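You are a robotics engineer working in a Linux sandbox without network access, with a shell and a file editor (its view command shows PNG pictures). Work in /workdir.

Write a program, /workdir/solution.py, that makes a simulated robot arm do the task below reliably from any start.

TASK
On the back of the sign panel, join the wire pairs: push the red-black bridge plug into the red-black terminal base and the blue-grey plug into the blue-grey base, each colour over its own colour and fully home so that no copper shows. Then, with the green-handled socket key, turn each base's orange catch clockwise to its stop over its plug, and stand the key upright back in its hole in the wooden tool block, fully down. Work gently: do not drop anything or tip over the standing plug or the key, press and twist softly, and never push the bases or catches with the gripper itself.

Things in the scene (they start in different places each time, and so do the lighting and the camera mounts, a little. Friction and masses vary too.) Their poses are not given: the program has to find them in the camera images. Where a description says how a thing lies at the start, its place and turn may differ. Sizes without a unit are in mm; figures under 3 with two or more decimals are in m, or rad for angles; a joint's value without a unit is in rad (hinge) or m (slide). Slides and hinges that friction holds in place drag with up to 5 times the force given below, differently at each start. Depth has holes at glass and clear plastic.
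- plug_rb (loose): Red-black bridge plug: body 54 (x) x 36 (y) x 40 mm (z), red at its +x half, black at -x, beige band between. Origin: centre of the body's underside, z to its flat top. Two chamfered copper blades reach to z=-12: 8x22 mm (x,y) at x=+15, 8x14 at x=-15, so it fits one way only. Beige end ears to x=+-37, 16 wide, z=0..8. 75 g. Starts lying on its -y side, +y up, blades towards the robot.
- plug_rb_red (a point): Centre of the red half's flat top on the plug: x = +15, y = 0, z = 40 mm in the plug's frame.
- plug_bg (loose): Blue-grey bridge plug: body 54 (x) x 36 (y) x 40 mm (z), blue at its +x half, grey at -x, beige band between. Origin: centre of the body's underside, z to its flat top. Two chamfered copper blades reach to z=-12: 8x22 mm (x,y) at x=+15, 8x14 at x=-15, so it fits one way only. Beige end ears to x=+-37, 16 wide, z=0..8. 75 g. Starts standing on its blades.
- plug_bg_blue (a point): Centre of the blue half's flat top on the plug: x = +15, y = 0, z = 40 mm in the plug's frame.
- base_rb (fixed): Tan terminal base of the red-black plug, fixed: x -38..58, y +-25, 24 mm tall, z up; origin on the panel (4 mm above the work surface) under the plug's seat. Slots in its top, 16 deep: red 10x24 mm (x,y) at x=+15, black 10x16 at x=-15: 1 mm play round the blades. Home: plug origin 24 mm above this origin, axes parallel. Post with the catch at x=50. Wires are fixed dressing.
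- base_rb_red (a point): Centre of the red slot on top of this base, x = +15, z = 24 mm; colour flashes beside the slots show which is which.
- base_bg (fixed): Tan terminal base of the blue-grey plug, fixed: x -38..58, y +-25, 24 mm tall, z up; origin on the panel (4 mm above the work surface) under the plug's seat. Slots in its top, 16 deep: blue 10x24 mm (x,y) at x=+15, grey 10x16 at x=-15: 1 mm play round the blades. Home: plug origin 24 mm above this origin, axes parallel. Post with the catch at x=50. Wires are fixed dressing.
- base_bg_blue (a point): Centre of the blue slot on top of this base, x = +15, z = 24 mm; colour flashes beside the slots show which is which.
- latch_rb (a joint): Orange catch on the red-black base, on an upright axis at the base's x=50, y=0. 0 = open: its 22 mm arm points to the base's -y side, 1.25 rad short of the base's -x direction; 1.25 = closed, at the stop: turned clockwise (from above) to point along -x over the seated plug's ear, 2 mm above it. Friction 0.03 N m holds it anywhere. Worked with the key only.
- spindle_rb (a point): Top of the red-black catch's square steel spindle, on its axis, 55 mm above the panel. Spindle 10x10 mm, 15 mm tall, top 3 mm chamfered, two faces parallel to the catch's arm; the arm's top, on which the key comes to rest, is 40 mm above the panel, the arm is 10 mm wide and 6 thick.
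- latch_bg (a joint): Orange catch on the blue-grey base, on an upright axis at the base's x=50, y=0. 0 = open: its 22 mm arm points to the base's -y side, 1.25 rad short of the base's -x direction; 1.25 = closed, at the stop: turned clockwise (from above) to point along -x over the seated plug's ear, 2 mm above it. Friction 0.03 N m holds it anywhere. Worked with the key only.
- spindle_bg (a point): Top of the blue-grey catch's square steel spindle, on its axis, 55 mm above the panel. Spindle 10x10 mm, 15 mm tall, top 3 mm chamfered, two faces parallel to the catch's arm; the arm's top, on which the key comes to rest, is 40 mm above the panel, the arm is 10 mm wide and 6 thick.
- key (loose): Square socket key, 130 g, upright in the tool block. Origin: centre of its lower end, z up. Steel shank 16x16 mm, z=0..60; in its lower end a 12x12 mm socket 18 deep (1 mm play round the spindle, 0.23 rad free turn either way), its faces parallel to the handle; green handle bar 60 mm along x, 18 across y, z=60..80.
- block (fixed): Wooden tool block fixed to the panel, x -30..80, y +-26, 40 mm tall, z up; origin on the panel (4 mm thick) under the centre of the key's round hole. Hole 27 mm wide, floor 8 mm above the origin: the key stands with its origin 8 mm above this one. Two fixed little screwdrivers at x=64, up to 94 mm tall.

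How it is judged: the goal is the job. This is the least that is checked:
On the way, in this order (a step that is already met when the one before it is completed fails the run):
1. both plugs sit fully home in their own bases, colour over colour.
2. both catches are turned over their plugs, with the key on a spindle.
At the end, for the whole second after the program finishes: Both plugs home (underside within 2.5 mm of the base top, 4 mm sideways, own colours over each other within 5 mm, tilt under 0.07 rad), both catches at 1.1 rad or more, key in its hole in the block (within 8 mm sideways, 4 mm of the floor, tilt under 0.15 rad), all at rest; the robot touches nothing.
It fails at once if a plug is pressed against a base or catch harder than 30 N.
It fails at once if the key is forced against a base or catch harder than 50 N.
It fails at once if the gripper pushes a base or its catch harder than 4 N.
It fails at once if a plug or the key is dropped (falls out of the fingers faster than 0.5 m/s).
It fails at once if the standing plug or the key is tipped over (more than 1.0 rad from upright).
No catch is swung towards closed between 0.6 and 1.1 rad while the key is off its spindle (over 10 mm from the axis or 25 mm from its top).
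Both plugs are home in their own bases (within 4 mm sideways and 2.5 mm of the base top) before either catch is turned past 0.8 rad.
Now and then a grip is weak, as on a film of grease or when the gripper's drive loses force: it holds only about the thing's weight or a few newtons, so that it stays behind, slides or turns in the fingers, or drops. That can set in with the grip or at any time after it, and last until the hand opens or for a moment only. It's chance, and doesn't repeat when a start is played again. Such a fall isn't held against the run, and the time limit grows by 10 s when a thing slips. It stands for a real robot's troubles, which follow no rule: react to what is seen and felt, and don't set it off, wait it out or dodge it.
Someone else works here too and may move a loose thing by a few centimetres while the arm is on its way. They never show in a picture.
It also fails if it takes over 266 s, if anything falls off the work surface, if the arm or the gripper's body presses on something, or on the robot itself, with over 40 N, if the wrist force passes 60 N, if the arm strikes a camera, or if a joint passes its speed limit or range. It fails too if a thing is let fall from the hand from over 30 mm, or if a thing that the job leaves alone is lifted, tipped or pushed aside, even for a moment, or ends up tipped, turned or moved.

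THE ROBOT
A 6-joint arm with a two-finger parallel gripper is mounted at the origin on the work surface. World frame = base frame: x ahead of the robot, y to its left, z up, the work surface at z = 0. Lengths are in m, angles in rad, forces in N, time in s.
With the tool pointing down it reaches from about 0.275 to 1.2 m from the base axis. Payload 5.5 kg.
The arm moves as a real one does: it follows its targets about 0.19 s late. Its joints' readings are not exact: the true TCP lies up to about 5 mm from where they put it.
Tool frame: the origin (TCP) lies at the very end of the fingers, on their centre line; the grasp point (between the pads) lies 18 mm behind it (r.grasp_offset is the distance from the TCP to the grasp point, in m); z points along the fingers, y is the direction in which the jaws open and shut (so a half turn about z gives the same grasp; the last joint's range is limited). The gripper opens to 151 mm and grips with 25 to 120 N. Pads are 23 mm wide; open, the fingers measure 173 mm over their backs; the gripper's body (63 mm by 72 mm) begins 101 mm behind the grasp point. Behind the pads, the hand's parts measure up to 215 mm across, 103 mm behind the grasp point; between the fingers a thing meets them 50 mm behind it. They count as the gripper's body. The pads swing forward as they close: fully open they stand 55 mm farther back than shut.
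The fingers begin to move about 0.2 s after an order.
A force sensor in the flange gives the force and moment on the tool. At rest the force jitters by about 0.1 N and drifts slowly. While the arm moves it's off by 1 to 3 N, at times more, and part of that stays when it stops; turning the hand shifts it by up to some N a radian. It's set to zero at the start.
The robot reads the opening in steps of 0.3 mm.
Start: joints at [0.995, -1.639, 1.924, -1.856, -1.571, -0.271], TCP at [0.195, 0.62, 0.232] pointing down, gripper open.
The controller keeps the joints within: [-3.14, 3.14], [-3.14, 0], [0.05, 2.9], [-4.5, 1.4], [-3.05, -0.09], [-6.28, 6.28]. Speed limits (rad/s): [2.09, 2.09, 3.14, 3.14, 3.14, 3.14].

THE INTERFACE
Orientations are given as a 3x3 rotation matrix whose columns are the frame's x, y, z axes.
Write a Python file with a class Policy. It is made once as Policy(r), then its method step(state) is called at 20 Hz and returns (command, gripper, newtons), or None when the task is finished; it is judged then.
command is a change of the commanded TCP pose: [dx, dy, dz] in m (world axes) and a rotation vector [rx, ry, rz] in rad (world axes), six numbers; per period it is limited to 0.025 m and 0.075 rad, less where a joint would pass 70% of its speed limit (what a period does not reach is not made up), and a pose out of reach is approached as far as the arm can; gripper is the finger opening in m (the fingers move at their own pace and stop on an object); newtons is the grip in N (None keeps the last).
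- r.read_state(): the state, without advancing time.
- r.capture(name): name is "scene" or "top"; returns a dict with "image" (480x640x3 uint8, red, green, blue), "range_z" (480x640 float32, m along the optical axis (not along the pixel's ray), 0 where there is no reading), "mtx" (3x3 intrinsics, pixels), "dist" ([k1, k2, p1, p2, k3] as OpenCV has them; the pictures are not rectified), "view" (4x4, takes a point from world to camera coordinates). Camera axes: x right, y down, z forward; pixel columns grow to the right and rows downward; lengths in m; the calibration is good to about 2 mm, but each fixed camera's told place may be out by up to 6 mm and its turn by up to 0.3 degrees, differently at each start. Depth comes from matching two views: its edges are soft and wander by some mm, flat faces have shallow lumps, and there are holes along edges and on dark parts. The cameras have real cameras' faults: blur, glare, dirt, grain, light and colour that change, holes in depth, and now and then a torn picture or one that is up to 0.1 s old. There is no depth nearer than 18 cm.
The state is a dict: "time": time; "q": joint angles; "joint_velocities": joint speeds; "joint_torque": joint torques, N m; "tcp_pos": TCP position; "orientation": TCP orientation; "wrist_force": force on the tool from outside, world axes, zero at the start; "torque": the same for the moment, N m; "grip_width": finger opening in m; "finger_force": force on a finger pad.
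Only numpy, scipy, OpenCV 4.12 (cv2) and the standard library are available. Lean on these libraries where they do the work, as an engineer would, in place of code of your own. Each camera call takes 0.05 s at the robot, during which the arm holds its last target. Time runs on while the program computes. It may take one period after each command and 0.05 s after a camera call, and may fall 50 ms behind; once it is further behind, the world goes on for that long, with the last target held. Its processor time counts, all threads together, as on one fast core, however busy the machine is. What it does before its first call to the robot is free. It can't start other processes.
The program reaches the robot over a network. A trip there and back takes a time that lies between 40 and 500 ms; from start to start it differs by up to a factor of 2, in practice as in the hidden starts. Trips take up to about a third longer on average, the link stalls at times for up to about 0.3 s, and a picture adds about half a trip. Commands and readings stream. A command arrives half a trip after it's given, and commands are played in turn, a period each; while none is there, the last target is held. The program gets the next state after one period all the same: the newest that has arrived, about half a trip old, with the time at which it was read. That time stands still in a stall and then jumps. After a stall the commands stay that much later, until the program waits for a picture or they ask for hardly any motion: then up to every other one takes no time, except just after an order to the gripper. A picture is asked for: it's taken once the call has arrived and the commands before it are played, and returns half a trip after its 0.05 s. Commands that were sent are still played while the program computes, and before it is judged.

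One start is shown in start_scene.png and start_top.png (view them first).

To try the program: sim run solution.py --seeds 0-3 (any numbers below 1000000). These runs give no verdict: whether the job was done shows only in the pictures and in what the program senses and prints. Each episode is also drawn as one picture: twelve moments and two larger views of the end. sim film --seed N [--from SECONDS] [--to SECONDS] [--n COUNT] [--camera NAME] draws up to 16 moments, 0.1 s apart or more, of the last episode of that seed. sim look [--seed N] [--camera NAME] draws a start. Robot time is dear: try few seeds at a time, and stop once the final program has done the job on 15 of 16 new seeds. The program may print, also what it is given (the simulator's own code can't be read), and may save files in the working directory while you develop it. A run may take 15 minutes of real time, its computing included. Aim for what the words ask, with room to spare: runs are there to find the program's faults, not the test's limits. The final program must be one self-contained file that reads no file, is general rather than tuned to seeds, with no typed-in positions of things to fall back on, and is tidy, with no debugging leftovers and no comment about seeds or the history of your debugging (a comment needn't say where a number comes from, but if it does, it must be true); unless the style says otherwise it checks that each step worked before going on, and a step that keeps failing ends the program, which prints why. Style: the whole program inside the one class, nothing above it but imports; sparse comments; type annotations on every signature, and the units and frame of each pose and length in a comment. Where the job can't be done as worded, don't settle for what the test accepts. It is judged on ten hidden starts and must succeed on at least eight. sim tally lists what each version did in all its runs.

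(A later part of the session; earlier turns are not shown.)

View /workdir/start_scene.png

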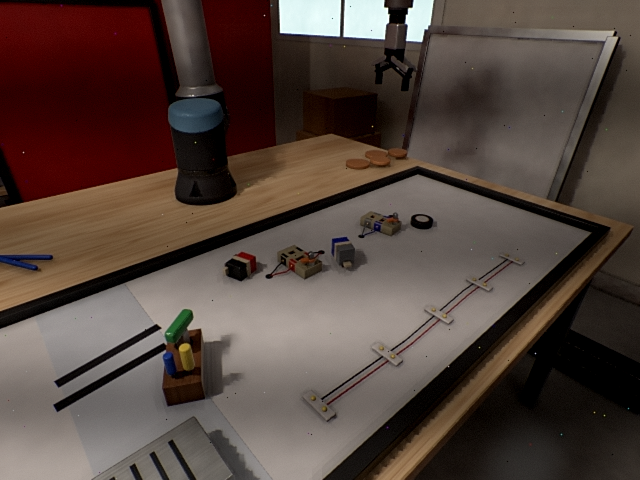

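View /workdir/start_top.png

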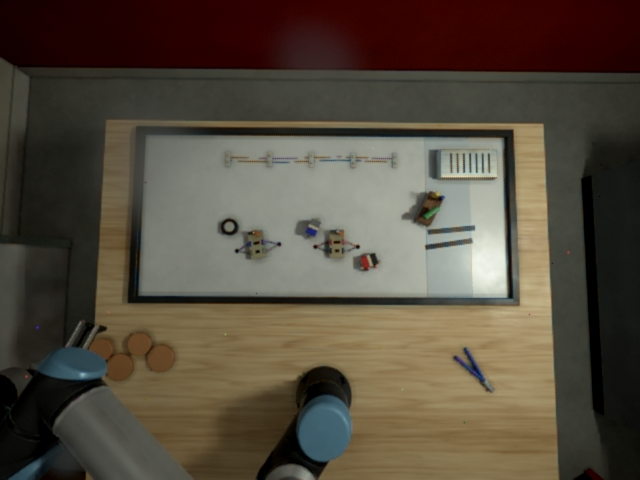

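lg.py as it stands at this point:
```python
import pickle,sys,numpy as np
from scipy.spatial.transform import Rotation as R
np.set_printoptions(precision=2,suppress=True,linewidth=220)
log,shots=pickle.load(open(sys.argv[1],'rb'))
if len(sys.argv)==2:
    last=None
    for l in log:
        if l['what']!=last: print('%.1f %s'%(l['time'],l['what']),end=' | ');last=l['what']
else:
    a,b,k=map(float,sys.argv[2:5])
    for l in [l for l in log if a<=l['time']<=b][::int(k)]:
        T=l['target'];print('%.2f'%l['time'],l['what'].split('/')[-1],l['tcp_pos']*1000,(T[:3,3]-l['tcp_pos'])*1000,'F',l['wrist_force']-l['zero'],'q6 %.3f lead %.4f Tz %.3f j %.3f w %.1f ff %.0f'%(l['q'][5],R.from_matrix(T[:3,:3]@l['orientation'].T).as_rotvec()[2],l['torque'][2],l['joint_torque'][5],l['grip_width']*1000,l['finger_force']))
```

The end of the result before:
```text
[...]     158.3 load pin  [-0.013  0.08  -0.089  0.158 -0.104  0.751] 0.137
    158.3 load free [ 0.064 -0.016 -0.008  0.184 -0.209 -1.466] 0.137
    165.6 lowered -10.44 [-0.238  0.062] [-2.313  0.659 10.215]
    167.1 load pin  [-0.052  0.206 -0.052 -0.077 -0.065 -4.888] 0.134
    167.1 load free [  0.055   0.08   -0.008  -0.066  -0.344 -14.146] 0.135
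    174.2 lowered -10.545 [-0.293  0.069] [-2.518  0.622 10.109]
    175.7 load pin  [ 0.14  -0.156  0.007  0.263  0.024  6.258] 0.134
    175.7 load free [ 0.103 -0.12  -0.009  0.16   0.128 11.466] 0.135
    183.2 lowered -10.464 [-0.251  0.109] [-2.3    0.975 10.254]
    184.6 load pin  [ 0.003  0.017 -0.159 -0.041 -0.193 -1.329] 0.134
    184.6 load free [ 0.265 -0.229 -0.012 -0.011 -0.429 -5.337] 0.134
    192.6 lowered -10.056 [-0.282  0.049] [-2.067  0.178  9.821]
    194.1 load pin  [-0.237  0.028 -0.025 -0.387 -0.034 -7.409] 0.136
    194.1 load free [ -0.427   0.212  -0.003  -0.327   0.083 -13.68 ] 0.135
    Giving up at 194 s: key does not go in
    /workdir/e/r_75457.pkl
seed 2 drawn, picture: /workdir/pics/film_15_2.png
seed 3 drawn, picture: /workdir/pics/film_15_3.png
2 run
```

View /workdir/pics/film_15_2.png

```bash
cd /workdir; python3 lg.py e/r_74117.pkl 89.5 101 3; echo; python3 lg.py e/r_75457.pkl 88 104 14; echo; python3 lg.py e/r_75457.pkl 126 143 8; python3 rv.py e/r_75457.pkl 24 104 146.7 158.3 >/dev/null
```

View /workdir/z0.png

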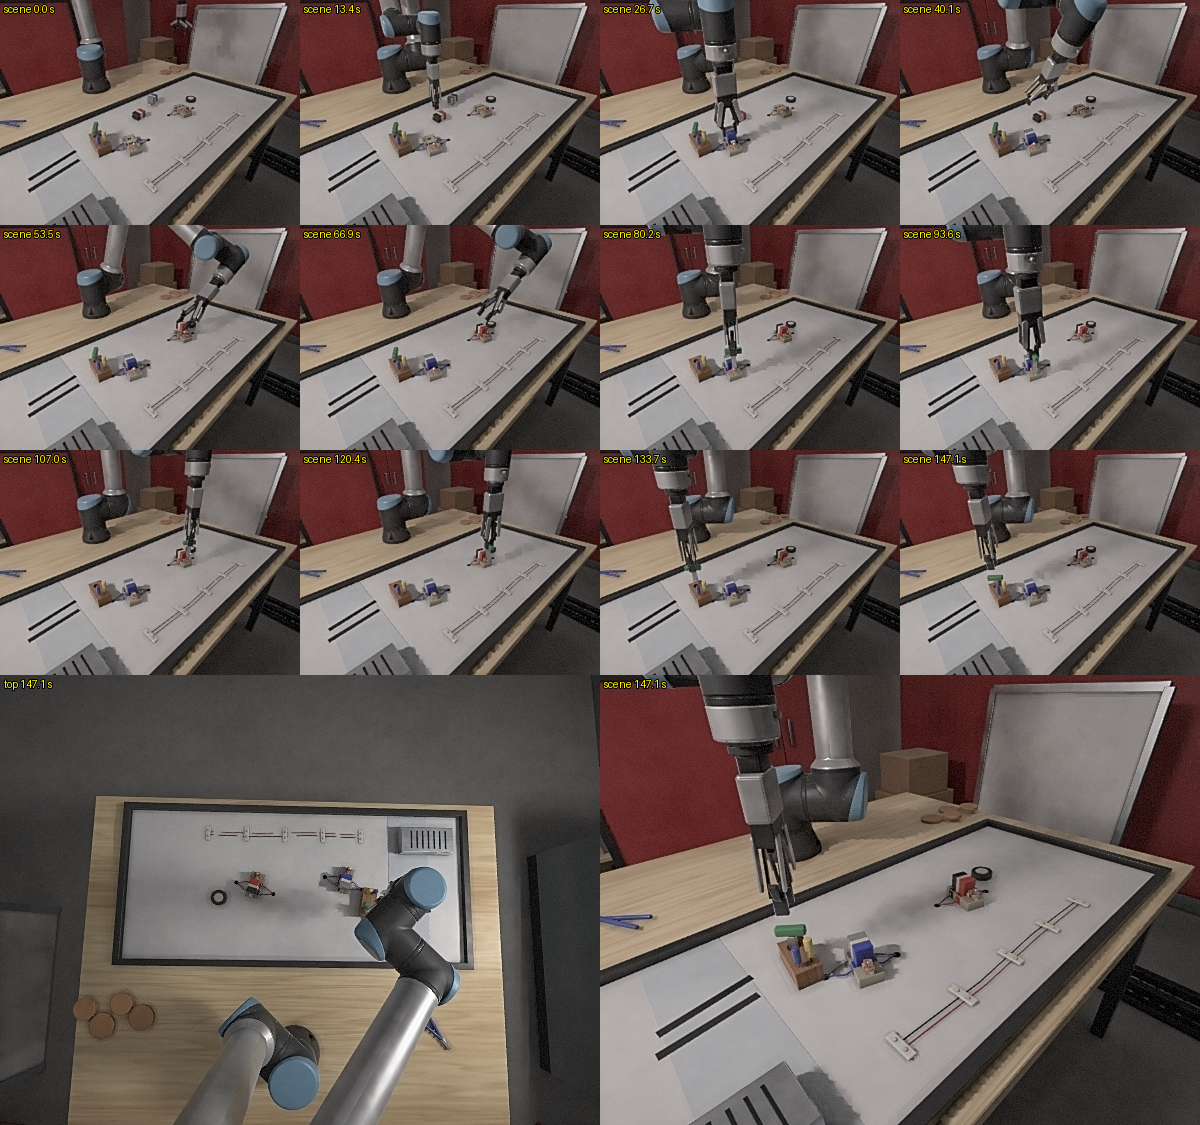

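```text
89.51 settle [ 681.62 -193.64  105.74] [-0.03  0.02  0.87] F [-0.94  0.73  4.51] q6 -1.464 lead -0.0000 Tz -0.014 j -0.002 w 14.4 ff 61
89.66 settle [ 681.5  -193.57  105.99] [ 0.09 -0.05  0.62] F [ 0.2  -0.05 -0.24] q6 -1.464 lead 0.0000 Tz -0.004 j -0.004 w 14.4 ff 61
89.80 settle [ 681.51 -193.58  106.36] [ 0.08 -0.04  0.25] F [ 0.4  -0.43 -0.11] q6 -1.464 lead 0.0000 Tz -0.015 j -0.009 w 14.4 ff 61
89.96 twist [ 681.5  -193.57  106.45] [ 0.01 -0.01  0.16] F [ 0.2  -0.33 -0.19] q6 -1.464 lead -0.0132 Tz -0.014 j 0.002 w 14.4 ff 61
90.11 twist [ 681.5  -193.58  106.47] [ 0.01 -0.01  0.14] F [ 0.37 -0.16 -0.14] q6 -1.464 lead -0.0306 Tz -0.008 j 0.198 w 14.4 ff 61
90.26 twist [ 681.47 -193.55  106.48] [ 0.03 -0.03  0.13] F [ 0.37 -0.43 -0.58] q6 -1.457 lead -0.0480 Tz -0.011 j 0.184 w 14.4 ff 61
90.41 twist [ 681.44 -193.53  106.49] [ 0.04 -0.03  0.12] F [ 0.2  -0.06  0.29] q6 -1.444 lead -0.0656 Tz -0.013 j 0.147 w 14.4 ff 61
90.56 twist [ 681.41 -193.52  106.48] [ 0.05 -0.04  0.13] F [ 0.28 -0.18  0.19] q6 -1.424 lead -0.0877 Tz -0.010 j 0.184 w 14.4 ff 61
90.70 twist [ 681.45 -193.52  106.51] [ 0.06 -0.06  0.1 ] F [ 0.52 -0.33 -0.46] q6 -1.400 lead -0.1182 Tz -0.007 j 0.230 w 14.4 ff 61
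90.86 twist [ 681.49 -193.54  106.54] [ 0.07 -0.08  0.06] F [ 1.   -0.06  0.08] q6 -1.363 lead -0.1416 Tz -0.001 j 0.309 w 14.4 ff 61
91.01 twist [ 681.57 -193.58  106.59] [ 0.07 -0.09  0.02] F [ 1.74 -1.07 -0.77] q6 -1.317 lead -0.1553 Tz 0.001 j 0.275 w 14.4 ff 61
91.16 twist [ 681.67 -193.67  106.65] [ 0.07 -0.08 -0.04] F [ 1.5  -1.43 -0.75] q6 -1.261 lead -0.1593 Tz 0.001 j 0.063 w 14.4 ff 61
91.31 twist [ 681.72 -193.78  106.66] [ 0.08 -0.09 -0.05] F [ 0.83 -2.19 -0.61] q6 -1.202 lead -0.1601 Tz 0.004 j 0.003 w 14.4 ff 61
91.46 twist [ 681.77 -193.9   106.67] [ 0.07 -0.1  -0.06] F [ 0.72 -2.49  0.05] q6 -1.142 lead -0.1603 Tz 0.042 j 0.039 w 14.4 ff 61
91.61 twist [ 681.81 -193.98  106.66] [ 0.06 -0.11 -0.05] F [ 0.11 -1.76 -0.01] q6 -1.082 lead -0.1603 Tz 0.043 j 0.032 w 14.4 ff 61
91.76 twist [ 681.85 -194.07  106.65] [ 0.05 -0.11 -0.04] F [-0.61 -1.7   0.76] q6 -1.022 lead -0.1603 Tz 0.042 j 0.033 w 14.4 ff 61
91.91 twist [ 681.86 -194.14  106.64] [ 0.05 -0.12 -0.03] F [-1.06 -1.64  1.14] q6 -0.962 lead -0.1604 Tz 0.036 j 0.033 w 14.4 ff 61
92.05 twist [ 681.87 -194.19  106.63] [ 0.04 -0.13 -0.02] F [-1.3  -1.44  1.09] q6 -0.906 lead -0.1637 Tz 0.037 j 0.027 w 14.4 ff 61
92.21 twist [ 681.89 -194.26  106.64] [ 0.03 -0.12 -0.03] F [-1.19 -0.87  1.51] q6 -0.842 lead -0.1604 Tz 0.028 j 0.032 w 14.4 ff 61
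92.36 twist [ 681.88 -194.31  106.62] [ 0.02 -0.13 -0.01] F [-1.78 -0.72  2.19] q6 -0.782 lead -0.1604 Tz 0.025 j 0.030 w 14.4 ff 61
92.51 twist [ 681.88 -194.35  106.62] [ 0.02 -0.13 -0.01] F [-2.22 -0.72  1.69] q6 -0.722 lead -0.1604 Tz 0.028 j 0.034 w 14.4 ff 61
92.66 twist [ 681.87 -194.4   106.62] [ 0.01 -0.13 -0.01] F [-1.92  0.01  2.01] q6 -0.662 lead -0.1604 Tz 0.030 j 0.035 w 14.4 ff 61
92.81 twist [ 681.86 -194.43  106.62] [ 0.   -0.13 -0.01] F [-2.8   0.41  2.67] q6 -0.602 lead -0.1604 Tz 0.030 j 0.029 w 14.4 ff 61
92.95 twist [ 681.84 -194.45  106.62] [-0.01 -0.13 -0.01] F [-2.54  0.33  2.77] q6 -0.546 lead -0.1638 Tz 0.032 j 0.037 w 14.4 ff 61
93.11 twist [ 681.82 -194.47  106.61] [-0.02 -0.13 -0.  ] F [-2.83 -0.28  2.3 ] q6 -0.482 lead -0.1604 Tz 0.022 j 0.039 w 14.4 ff 61
93.25 twist [ 681.8  -194.48  106.61] [-0.02 -0.13 -0.  ] F [-3.19  0.59  2.83] q6 -0.426 lead -0.1618 Tz 0.019 j 0.037 w 14.4 ff 61
93.41 twist [ 681.77 -194.49  106.61] [-0.02 -0.12 -0.  ] F [-3.27  0.6   2.47] q6 -0.362 lead -0.1449 Tz 0.019 j 0.034 w 14.4 ff 61
93.56 twist [ 681.75 -194.49  106.61] [-0.03 -0.1  -0.  ] F [-3.82 -0.01  2.05] q6 -0.303 lead -0.1218 Tz 0.015 j -0.166 w 14.4 ff 61
93.71 twist [ 681.73 -194.49  106.62] [-0.03 -0.08 -0.01] F [-2.8   0.24  2.64] q6 -0.250 lead -0.0970 Tz 0.014 j -0.250 w 14.4 ff 61
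93.86 twist [ 681.7  -194.47  106.61] [-0.02 -0.06 -0.  ] F [-3.42  0.41  2.46] q6 -0.207 lead -0.0760 Tz 0.015 j -0.209 w 14.4 ff 61
94.01 twist [ 681.68 -194.45  106.61] [-0.02 -0.05  0.  ] F [-2.86  0.68  2.35] q6 -0.173 lead -0.0593 Tz 0.018 j -0.158 w 14.4 ff 61
94.16 twist [ 681.67 -194.43  106.62] [-0.01 -0.04 -0.01] F [-3.73  0.61  2.79] q6 -0.147 lead -0.0462 Tz 0.023 j -0.118 w 14.4 ff 61
94.31 twist [ 681.64 -194.41  106.61] [-0.01 -0.03 -0.  ] F [-3.28  0.31  2.57] q6 -0.126 lead -0.0360 Tz 0.019 j -0.063 w 14.4 ff 61
94.46 twist [ 681.63 -194.39  106.62] [-0.01 -0.02 -0.01] F [-3.27  0.72  2.83] q6 -0.110 lead -0.0281 Tz 0.022 j -0.044 w 14.4 ff 61
94.61 twist [ 681.62 -194.37  106.62] [-0.01 -0.02 -0.01] F [-3.07  0.86  2.51] q6 -0.098 lead -0.0219 Tz 0.017 j -0.026 w 14.4 ff 61
94.76 twist [ 681.6  -194.36  106.62] [-0.   -0.02 -0.01] F [-3.09  0.43  2.17] q6 -0.088 lead -0.0182 Tz 0.023 j -0.004 w 14.4 ff 61
94.91 twist [ 681.59 -194.35  106.62] [-0.01 -0.01 -0.02] F [-3.25  0.4   2.51] q6 -0.080 lead -0.0166 Tz 0.021 j 0.023 w 14.4 ff 61
95.06 twist [ 681.58 -194.33  106.62] [-0.   -0.01 -0.01] F [-3.51  0.31  2.24] q6 -0.074 lead -0.0162 Tz 0.021 j 0.050 w 14.4 ff 61
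95.21 twist [ 681.56 -194.33  106.62] [-0.   -0.01 -0.01] F [-3.31  0.25  2.39] q6 -0.068 lead -0.0161 Tz 0.021 j 0.044 w 14.4 ff 61
95.36 twist [ 681.55 -194.31  106.62] [-0.01 -0.01 -0.01] F [-3.56  0.21  2.09] q6 -0.062 lead -0.0161 Tz 0.017 j 0.061 w 14.4 ff 61
95.51 twist [ 681.54 -194.3   106.61] [-0.   -0.01 -0.  ] F [-3.13  0.61  1.99] q6 -0.056 lead -0.0161 Tz 0.015 j 0.053 w 14.4 ff 61
95.65 twist [ 681.53 -194.29  106.61] [-0.01 -0.01 -0.01] F [-3.03  0.35  1.95] q6 -0.050 lead -0.0164 Tz 0.023 j 0.048 w 14.4 ff 61
95.81 twist [ 681.52 -194.28  106.61] [-0.01 -0.01 -0.01] F [-3.5   0.04  1.74] q6 -0.044 lead -0.0161 Tz 0.016 j 0.057 w 14.4 ff 61
95.96 twist [ 681.52 -194.29  106.62] [-0.01 -0.01 -0.01] F [-3.24 -0.1   2.16] q6 -0.038 lead -0.0161 Tz 0.018 j 0.062 w 14.4 ff 61
96.11 twist [ 681.51 -194.27  106.62] [-0.   -0.01 -0.01] F [-3.57 -0.08  1.95] q6 -0.032 lead -0.0161 Tz 0.022 j 0.052 w 14.4 ff 61
96.26 twist [ 681.5  -194.26  106.62] [-0.01 -0.01 -0.01] F [-3.07 -0.24  2.07] q6 -0.026 lead -0.0161 Tz 0.025 j 0.063 w 14.4 ff 61
96.41 twist [ 681.5  -194.26  106.62] [-0.01 -0.01 -0.01] F [-3.28 -0.28  1.79] q6 -0.020 lead -0.0161 Tz 0.024 j 0.051 w 14.4 ff 61
96.56 twist [ 681.49 -194.26  106.62] [-0.   -0.01 -0.01] F [-3.2  -0.13  1.96] q6 -0.014 lead -0.0161 Tz 0.026 j 0.054 w 14.4 ff 61
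96.71 twist [ 681.48 -194.25  106.62] [-0.01 -0.01 -0.01] F [-3.18 -0.09  1.7 ] q6 -0.008 lead -0.0161 Tz 0.028 j 0.063 w 14.4 ff 61
96.86 twist [ 681.48 -194.25  106.62] [-0.   -0.01 -0.01] F [-3.24  0.01  1.64] q6 -0.002 lead -0.0161 Tz 0.024 j 0.054 w 14.4 ff 61
97.01 twist [ 681.47 -194.25  106.62] [-0.   -0.01 -0.01] F [-3.46 -0.06  1.71] q6 0.004 lead -0.0161 Tz 0.020 j 0.056 w 14.4 ff 61
97.16 twist [ 681.47 -194.24  106.62] [-0.01 -0.01 -0.01] F [-3.36 -0.19  1.79] q6 0.010 lead -0.0161 Tz 0.022 j 0.049 w 14.4 ff 61
97.31 twist [ 681.47 -194.24  106.63] [-0.01 -0.01 -0.02] F [-3.22 -0.18  1.76] q6 0.016 lead -0.0161 Tz 0.026 j 0.050 w 14.4 ff 61
97.46 twist [ 681.46 -194.24  106.62] [-0.01 -0.01 -0.01] F [-3.16  0.32  1.59] q6 0.022 lead -0.0161 Tz 0.016 j 0.056 w 14.4 ff 61
97.61 twist [ 681.46 -194.23  106.62] [-0.01 -0.01 -0.01] F [-3.31 -0.06  1.74] q6 0.028 lead -0.0161 Tz 0.025 j 0.057 w 14.4 ff 61
97.76 twist [ 681.45 -194.23  106.62] [-0.01 -0.01 -0.01] F [-3.62 -0.24  1.83] q6 0.034 lead -0.0161 Tz 0.020 j 0.048 w 14.4 ff 61
97.91 twist [ 681.45 -194.23  106.63] [-0.01 -0.01 -0.02] F [-3.49 -0.35  1.67] q6 0.040 lead -0.0161 Tz 0.014 j 0.056 w 14.4 ff 61
98.06 twist [ 681.45 -194.23  106.63] [-0.01 -0.01 -0.02] F [-3.36 -0.07  1.62] q6 0.046 lead -0.0161 Tz 0.022 j 0.059 w 14.4 ff 61
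98.21 twist [ 681.44 -194.23  106.62] [-0.01 -0.01 -0.01] F [-3.11  0.11  1.75] q6 0.052 lead -0.0161 Tz 0.011 j 0.058 w 14.4 ff 61
98.36 twist [ 681.44 -194.22  106.62] [-0.01 -0.01 -0.01] F [-3.41  0.02  1.8 ] q6 0.059 lead -0.0161 Tz 0.016 j 0.054 w 14.4 ff 61
98.51 twist [ 681.43 -194.22  106.62] [-0.01 -0.01 -0.01] F [-3.39  0.17  1.92] q6 0.065 lead -0.0161 Tz 0.015 j 0.055 w 14.4 ff 61
98.66 twist [ 681.43 -194.22  106.63] [-0.01 -0.01 -0.02] F [-3.77  0.31  1.86] q6 0.071 lead -0.0161 Tz 0.022 j 0.056 w 14.4 ff 61
98.81 twist [ 681.42 -194.21  106.62] [-0.01 -0.01 -0.01] F [-3.47  0.09  1.97] q6 0.077 lead -0.0161 Tz 0.037 j 0.072 w 14.4 ff 61
98.96 twist [ 681.42 -194.21  106.61] [-0.01 -0.01 -0.01] F [-3.67  0.09  1.94] q6 0.083 lead -0.0161 Tz 0.054 j 0.088 w 14.4 ff 61
99.11 twist [ 681.41 -194.2   106.61] [-0.01 -0.01 -0.  ] F [-3.42  0.28  1.51] q6 0.089 lead -0.0161 Tz 0.056 j 0.101 w 14.4 ff 61
99.26 twist [ 681.4  -194.19  106.6 ] [0.02 0.03 0.01] F [-3.29  0.28  1.82] q6 0.095 lead 0.0459 Tz 0.077 j 0.108 w 14.4 ff 61
99.41 twist [ 681.4  -194.18  106.6 ] [0.05 0.07 0.  ] F [-3.19  0.15  1.48] q6 0.100 lead 0.1071 Tz 0.078 j -0.999 w 14.4 ff 61
99.56 twist [ 681.4  -194.16  106.6 ] [0.06 0.09 0.01] F [-3.37  0.37  1.03] q6 0.076 lead 0.1395 Tz -0.032 j -0.622 w 14.4 ff 61
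99.71 twist [ 681.39 -194.11  106.55] [0.06 0.1  0.06] F [-2.99  0.16  0.5 ] q6 0.028 lead 0.1476 Tz -0.041 j -0.127 w 14.4 ff 61
99.86 settle [ 681.34 -194.03  106.47] [0.11 0.03 0.14] F [-3.2  -0.36  0.08] q6 -0.026 lead 0.0933 Tz -0.044 j -0.009 w 14.4 ff 61
100.01 settle [ 681.32 -193.97  106.45] [ 0.13 -0.04  0.16] F [-3.07 -0.05 -0.34] q6 -0.081 lead 0.0383 Tz -0.039 j 1.133 w 14.4 ff 61
100.16 settle [ 681.33 -193.94  106.46] [ 0.12 -0.07  0.15] F [-3.28 -0.45 -0.32] q6 -0.110 lead 0.0092 Tz -0.040 j 0.580 w 14.4 ff 61
100.30 settle [ 681.33 -193.93  106.46] [ 0.12 -0.08  0.15] F [-3.07 -0.88 -0.34] q6 -0.117 lead 0.0021 Tz -0.030 j 0.149 w 14.4 ff 61
100.46 glide [ 681.32 -193.93  106.46] [ 0.13 -0.08  3.91] F [-2.76 -0.61 -0.16] q6 -0.119 lead 0.0004 Tz -0.038 j 0.036 w 14.4 ff 61
100.61 glide [ 681.32 -193.93  106.47] [ 0.13 -0.08 13.16] F [-2.8  -0.56 -0.36] q6 -0.119 lead 0.0001 Tz -0.035 j 0.010 w 14.4 ff 61
100.76 glide [ 681.22 -193.87  107.87] [ 0.23 -0.13 23.48] F [-2.42  0.03 -0.33] q6 -0.119 lead 0.0000 Tz -0.042 j 0.009 w 14.4 ff 61
100.91 glide [ 681.22 -193.88  113.82] [ 0.23 -0.13 28.69] F [-2.64 -0.07 -0.96] q6 -0.119 lead 0.0000 Tz -0.035 j 0.001 w 14.4 ff 61

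88.01 lower [593.96 193.07 119.66] [ 0.16  0.   -0.6 ] F [ 0.14  0.03 -0.09] q6 2.162 lead -0.0000 Tz -0.005 j -0.005 w 16.1 ff 35
88.72 lower [593.96 193.07 118.51] [ 0.15  0.   -0.6 ] F [ 0.1   0.12 -0.07] q6 2.162 lead 0.0000 Tz -0.006 j 0.004 w 16.1 ff 35
89.42 lower [593.97 193.07 117.39] [ 0.15  0.01 -0.6 ] F [ 0.06  0.14 -0.33] q6 2.162 lead 0.0000 Tz 0.005 j 0.000 w 16.1 ff 35
90.12 lower [593.97 193.07 116.26] [ 0.15  0.01 -0.6 ] F [ 0.16  0.24 -0.19] q6 2.162 lead 0.0000 Tz -0.007 j 0.000 w 16.1 ff 35
90.82 lower [593.96 193.07 115.13] [ 0.16  0.01 -3.35] F [ 0.25 -0.03  0.44] q6 2.162 lead 0.0000 Tz 0.003 j 0.002 w 16.1 ff 35
91.52 lower [593.92 193.07 108.58] [ 0.2   0.01 -0.47] F [-0.16  0.03 -0.13] q6 2.162 lead 0.0000 Tz -0.000 j 0.007 w 16.1 ff 35
92.22 lower [593.96 193.07 107.51] [ 0.16  0.01 -0.6 ] F [ 0.01  0.02 -0.08] q6 2.162 lead 0.0000 Tz -0.003 j 0.007 w 16.1 ff 35
92.92 lower [593.97 193.07 106.41] [ 0.15  0.01 -0.6 ] F [ 0.05 -0.   -0.25] q6 2.162 lead 0.0000 Tz -0.005 j -0.001 w 16.1 ff 35
93.62 lower [593.97 193.07 105.29] [ 0.15  0.01 -0.6 ] F [-0.25 -0.11  0.27] q6 2.162 lead -0.0000 Tz -0.001 j 0.001 w 16.1 ff 35
94.32 lower [594.4  193.11 104.94] [-0.29 -0.03 -0.6 ] F [-0.84 -0.05  6.1 ] q6 2.162 lead -0.0000 Tz -0.000 j 0.002 w 16.1 ff 35
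95.02 lower [594.4  193.11 104.56] [-0.3  -0.03 -0.6 ] F [-0.7  -0.01  6.21] q6 2.162 lead -0.0000 Tz -0.009 j 0.000 w 16.1 ff 35
95.72 lower [594.4  193.11 104.21] [-0.31 -0.03 -0.6 ] F [-0.71  0.26  6.25] q6 2.162 lead -0.0000 Tz -0.007 j -0.011 w 16.1 ff 35
96.42 lower [594.4  193.11 103.86] [-0.3  -0.03 -0.6 ] F [-0.81  0.4   6.24] q6 2.162 lead -0.0000 Tz -0.007 j -0.011 w 16.1 ff 35
97.12 lower [594.4  193.12 103.51] [-0.3  -0.04 -0.6 ] F [-0.84  0.05  6.29] q6 2.162 lead -0.0000 Tz -0.008 j -0.003 w 16.1 ff 35
97.82 lower [594.4  193.12 103.15] [-0.31 -0.04 -0.6 ] F [-0.54  0.18  6.43] q6 2.162 lead -0.0000 Tz -0.004 j -0.000 w 16.1 ff 35
98.52 lower [594.4  193.12 102.81] [-0.31 -0.04 -0.6 ] F [-0.7   0.31  6.16] q6 2.162 lead -0.0000 Tz -0.003 j -0.000 w 16.1 ff 35
99.22 lower [594.4  193.13 102.46] [-0.31 -0.04 -0.6 ] F [-0.43 -0.04  5.77] q6 2.162 lead -0.0000 Tz -0.009 j 0.001 w 16.1 ff 35
99.92 lower [594.4  193.12 102.11] [-0.31 -0.04 -0.6 ] F [-0.73  0.54  6.18] q6 2.162 lead -0.0000 Tz -0.009 j -0.002 w 16.5 ff 35
100.62 lower [594.39 193.13 101.76] [-0.31 -0.04 -0.6 ] F [-0.56  0.6   6.15] q6 2.162 lead -0.0000 Tz -0.008 j -0.003 w 16.5 ff 35
101.32 lower [594.39 193.14 101.41] [-0.32 -0.05 -0.6 ] F [-0.43  0.28  6.02] q6 2.162 lead -0.0000 Tz -0.009 j 0.001 w 16.5 ff 35
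102.02 glide [594.39 193.15 101.28] [ 0.   -0.01  3.13] F [-0.21  0.41  2.1 ] q6 2.162 lead -0.0000 Tz -0.005 j -0.009 w 16.5 ff 35
102.72 glide [594.22 193.13 107.74] [0.16 0.   9.66] F [ 0.14  0.18 -0.26] q6 2.162 lead 0.0000 Tz 0.000 j -0.005 w 16.5 ff 34
103.42 settle [594.25 193.13 120.61] [0.14 0.01 3.66] F [ 0.32  0.18 -0.11] q6 2.162 lead 0.0000 Tz 0.002 j -0.003 w 16.5 ff 34

126.02 lower [598.24 188.28 108.29] [-0.3  -0.03 -0.6 ] F [-0.75  0.08  6.04] q6 2.153 lead -0.0000 Tz -0.004 j -0.000 w 16.8 ff 35
126.42 lower [598.37 188.28 108.26] [-0.44 -0.04 -0.69] F [-1.41  0.08  9.21] q6 2.153 lead -0.0000 Tz -0.003 j 0.010 w 15.8 ff 61
126.82 lower [598.43 188.28 108.2 ] [-0.55 -0.04 -0.64] F [-1.76 -0.06 10.69] q6 2.153 lead -0.0000 Tz -0.005 j 0.004 w 15.8 ff 62
127.22 glide [598.41 188.28 108.19] [0.01 0.   0.75] F [-1.65 -0.01 10.48] q6 2.153 lead -0.0000 Tz 0.002 j 0.005 w 15.8 ff 62
127.62 settle [598.42 188.31 108.54] [ 0.   -0.03  0.66] F [-0.67  0.07  3.05] q6 2.153 lead -0.0000 Tz -0.008 j 0.011 w 15.8 ff 61
128.02 twist [598.27 188.28 109.03] [-0.    0.    0.17] F [ 0.1  -0.08  0.04] q6 2.153 lead -0.0132 Tz 0.001 j 0.001 w 15.8 ff 60
128.42 twist [598.18 188.28 109.05] [-0.02  0.02  0.15] F [-0.07  0.33  0.33] q6 2.159 lead -0.0678 Tz -0.003 j 0.195 w 15.8 ff 60
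128.82 twist [598.06 188.29 109.04] [-0.05  0.04  0.16] F [-0.24  0.5   0.13] q6 2.209 lead -0.1462 Tz 0.002 j 0.204 w 15.8 ff 60
129.22 twist [597.88 188.32 109.04] [-0.06  0.06  0.15] F [-0.2   0.15  0.24] q6 2.318 lead -0.1973 Tz 0.003 j 0.167 w 15.8 ff 60
129.62 twist [597.71 188.36 109.04] [-0.05  0.07  0.15] F [-0.49  0.56 -0.03] q6 2.475 lead -0.2003 Tz 0.007 j -0.022 w 15.8 ff 60
130.02 twist [597.55 188.42 109.04] [-0.03  0.07  0.16] F [0.06 0.49 0.36] q6 2.635 lead -0.2004 Tz 0.003 j -0.025 w 15.8 ff 60
130.42 twist [597.4  188.47 109.05] [-0.02  0.08  0.15] F [-0.21  0.62 -0.14] q6 2.795 lead -0.2004 Tz 0.002 j -0.024 w 15.8 ff 60
130.82 twist [597.26 188.53 109.04] [-0.01  0.08  0.16] F [-0.79  1.03 -0.08] q6 2.955 lead -0.2004 Tz 0.001 j -0.028 w 15.8 ff 60
131.22 twist [597.13 188.59 109.05] [-0.    0.08  0.15] F [0.47 1.05 0.11] q6 3.115 lead -0.2004 Tz 0.007 j -0.026 w 15.8 ff 60
131.62 twist [597.   188.66 109.05] [0.01 0.06 0.15] F [0.66 2.2  0.2 ] q6 3.275 lead -0.1610 Tz 0.015 j -0.035 w 15.8 ff 60
132.02 twist [596.88 188.71 109.04] [0.01 0.04 0.15] F [ 0.46  2.37 -0.08] q6 3.410 lead -0.0878 Tz 0.009 j -0.267 w 15.8 ff 60
132.42 twist [596.77 188.73 109.04] [0.   0.02 0.15] F [-0.08  1.9   0.64] q6 3.484 lead -0.0451 Tz 0.009 j -0.139 w 15.8 ff 60
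132.82 twist [596.65 188.74 109.04] [0.   0.01 0.16] F [0.49 2.05 0.3 ] q6 3.523 lead -0.0244 Tz 0.014 j -0.077 w 15.8 ff 60
133.22 twist [596.53 188.74 109.05] [-0.    0.01  0.15] F [0.64 2.1  0.11] q6 3.543 lead -0.0202 Tz 0.013 j -0.014 w 15.8 ff 60
133.61 twist [596.41 188.75 109.04] [0.   0.01 0.16] F [0.4  2.51 0.27] q6 3.559 lead -0.0204 Tz 0.009 j -0.001 w 15.8 ff 60
134.02 twist [596.28 188.75 109.04] [0.   0.01 0.16] F [0.89 2.05 0.26] q6 3.575 lead -0.0200 Tz 0.011 j -0.004 w 15.8 ff 60
134.42 twist [596.16 188.75 109.04] [0.   0.01 0.15] F [0.61 2.36 0.31] q6 3.591 lead -0.0200 Tz 0.004 j -0.006 w 15.8 ff 60
134.82 twist [596.04 188.76 109.04] [-0.    0.    0.15] F [0.36 2.19 0.31] q6 3.607 lead -0.0200 Tz 0.009 j -0.002 w 15.8 ff 60
135.22 twist [595.92 188.75 109.04] [0.   0.01 0.15] F [0.69 2.48 0.07] q6 3.623 lead -0.0200 Tz 0.007 j -0.007 w 15.8 ff 60
135.62 twist [595.8  188.75 109.05] [0.   0.01 0.15] F [0.36 2.2  0.47] q6 3.639 lead -0.0200 Tz 0.007 j -0.005 w 15.8 ff 60
136.02 twist [595.68 188.75 109.05] [-0.    0.01  0.15] F [ 0.65  2.47 -0.05] q6 3.655 lead -0.0200 Tz 0.008 j 0.005 w 15.8 ff 60
136.42 twist [595.56 188.76 109.05] [0.   0.01 0.15] F [0.97 2.69 0.14] q6 3.671 lead -0.0200 Tz 0.008 j -0.010 w 15.8 ff 60
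136.82 twist [595.44 188.76 109.04] [0.   0.01 0.16] F [0.51 2.43 0.11] q6 3.687 lead -0.0200 Tz 0.014 j 0.007 w 15.8 ff 60
137.22 twist [595.31 188.76 109.04] [0.   0.01 0.16] F [0.53 2.45 0.29] q6 3.703 lead -0.0200 Tz 0.014 j -0.002 w 15.8 ff 60
137.62 twist [595.19 188.76 109.04] [0.   0.01 0.15] F [ 0.83  2.28 -0.04] q6 3.719 lead -0.0200 Tz 0.013 j -0.007 w 15.8 ff 60
138.02 twist [595.07 188.76 109.04] [0.   0.01 0.15] F [0.64 2.61 0.36] q6 3.735 lead -0.0200 Tz 0.014 j -0.002 w 15.8 ff 60
138.42 twist [594.95 188.77 109.05] [0.   0.   0.15] F [ 0.73  2.67 -0.01] q6 3.751 lead -0.0200 Tz 0.015 j 0.001 w 15.8 ff 60
138.82 twist [594.83 188.77 109.05] [0.   0.01 0.15] F [0.56 2.47 0.34] q6 3.767 lead -0.0200 Tz 0.011 j -0.002 w 15.8 ff 60
139.22 twist [594.71 188.77 109.05] [0.   0.01 0.15] F [0.65 2.32 0.3 ] q6 3.783 lead -0.0200 Tz 0.006 j -0.006 w 15.8 ff 60
139.62 twist [594.59 188.77 109.05] [0.   0.01 0.15] F [0.74 2.48 0.13] q6 3.799 lead -0.0200 Tz 0.003 j 0.002 w 15.8 ff 60
140.02 twist [594.47 188.77 109.04] [0.   0.01 0.15] F [0.67 2.7  0.59] q6 3.815 lead -0.0200 Tz 0.008 j -0.006 w 15.8 ff 60
140.42 twist [594.35 188.78 109.04] [0.   0.   0.16] F [1.05 2.69 0.06] q6 3.831 lead -0.0200 Tz 0.001 j -0.008 w 15.8 ff 60
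140.82 twist [594.23 188.77 109.05] [-0.04 -0.04  0.15] F [1.23 2.63 0.18] q6 3.847 lead 0.1270 Tz 0.004 j -0.011 w 15.8 ff 60
141.22 settle [594.09 188.73 109.05] [ 0.02 -0.04  0.15] F [ 1.03  2.74 -0.29] q6 3.757 lead 0.1321 Tz 0.019 j -0.062 w 15.8 ff 60
141.62 settle [593.96 188.69 109.05] [0.14 0.01 0.15] F [0.56 2.24 0.33] q6 3.634 lead 0.0094 Tz 0.004 j 0.588 w 15.8 ff 60
142.02 glide [593.95 188.69 109.05] [0.15 0.   9.66] F [0.61 2.6  0.3 ] q6 3.625 lead 0.0001 Tz 0.010 j 0.015 w 15.8 ff 60
142.42 glide [593.83 188.68 113.91] [ 0.28  0.01 34.26] F [ 1.13  1.7  -0.97] q6 3.625 lead 0.0000 Tz 0.004 j 0.008 w 15.8 ff 60
142.82 settle [594.05 188.69 141.04] [ 0.05  0.   13.15] F [ 0.83  2.14 -0.34] q6 3.625 lead 0.0000 Tz 0.008 j -0.005 w 15.8 ff 60
```

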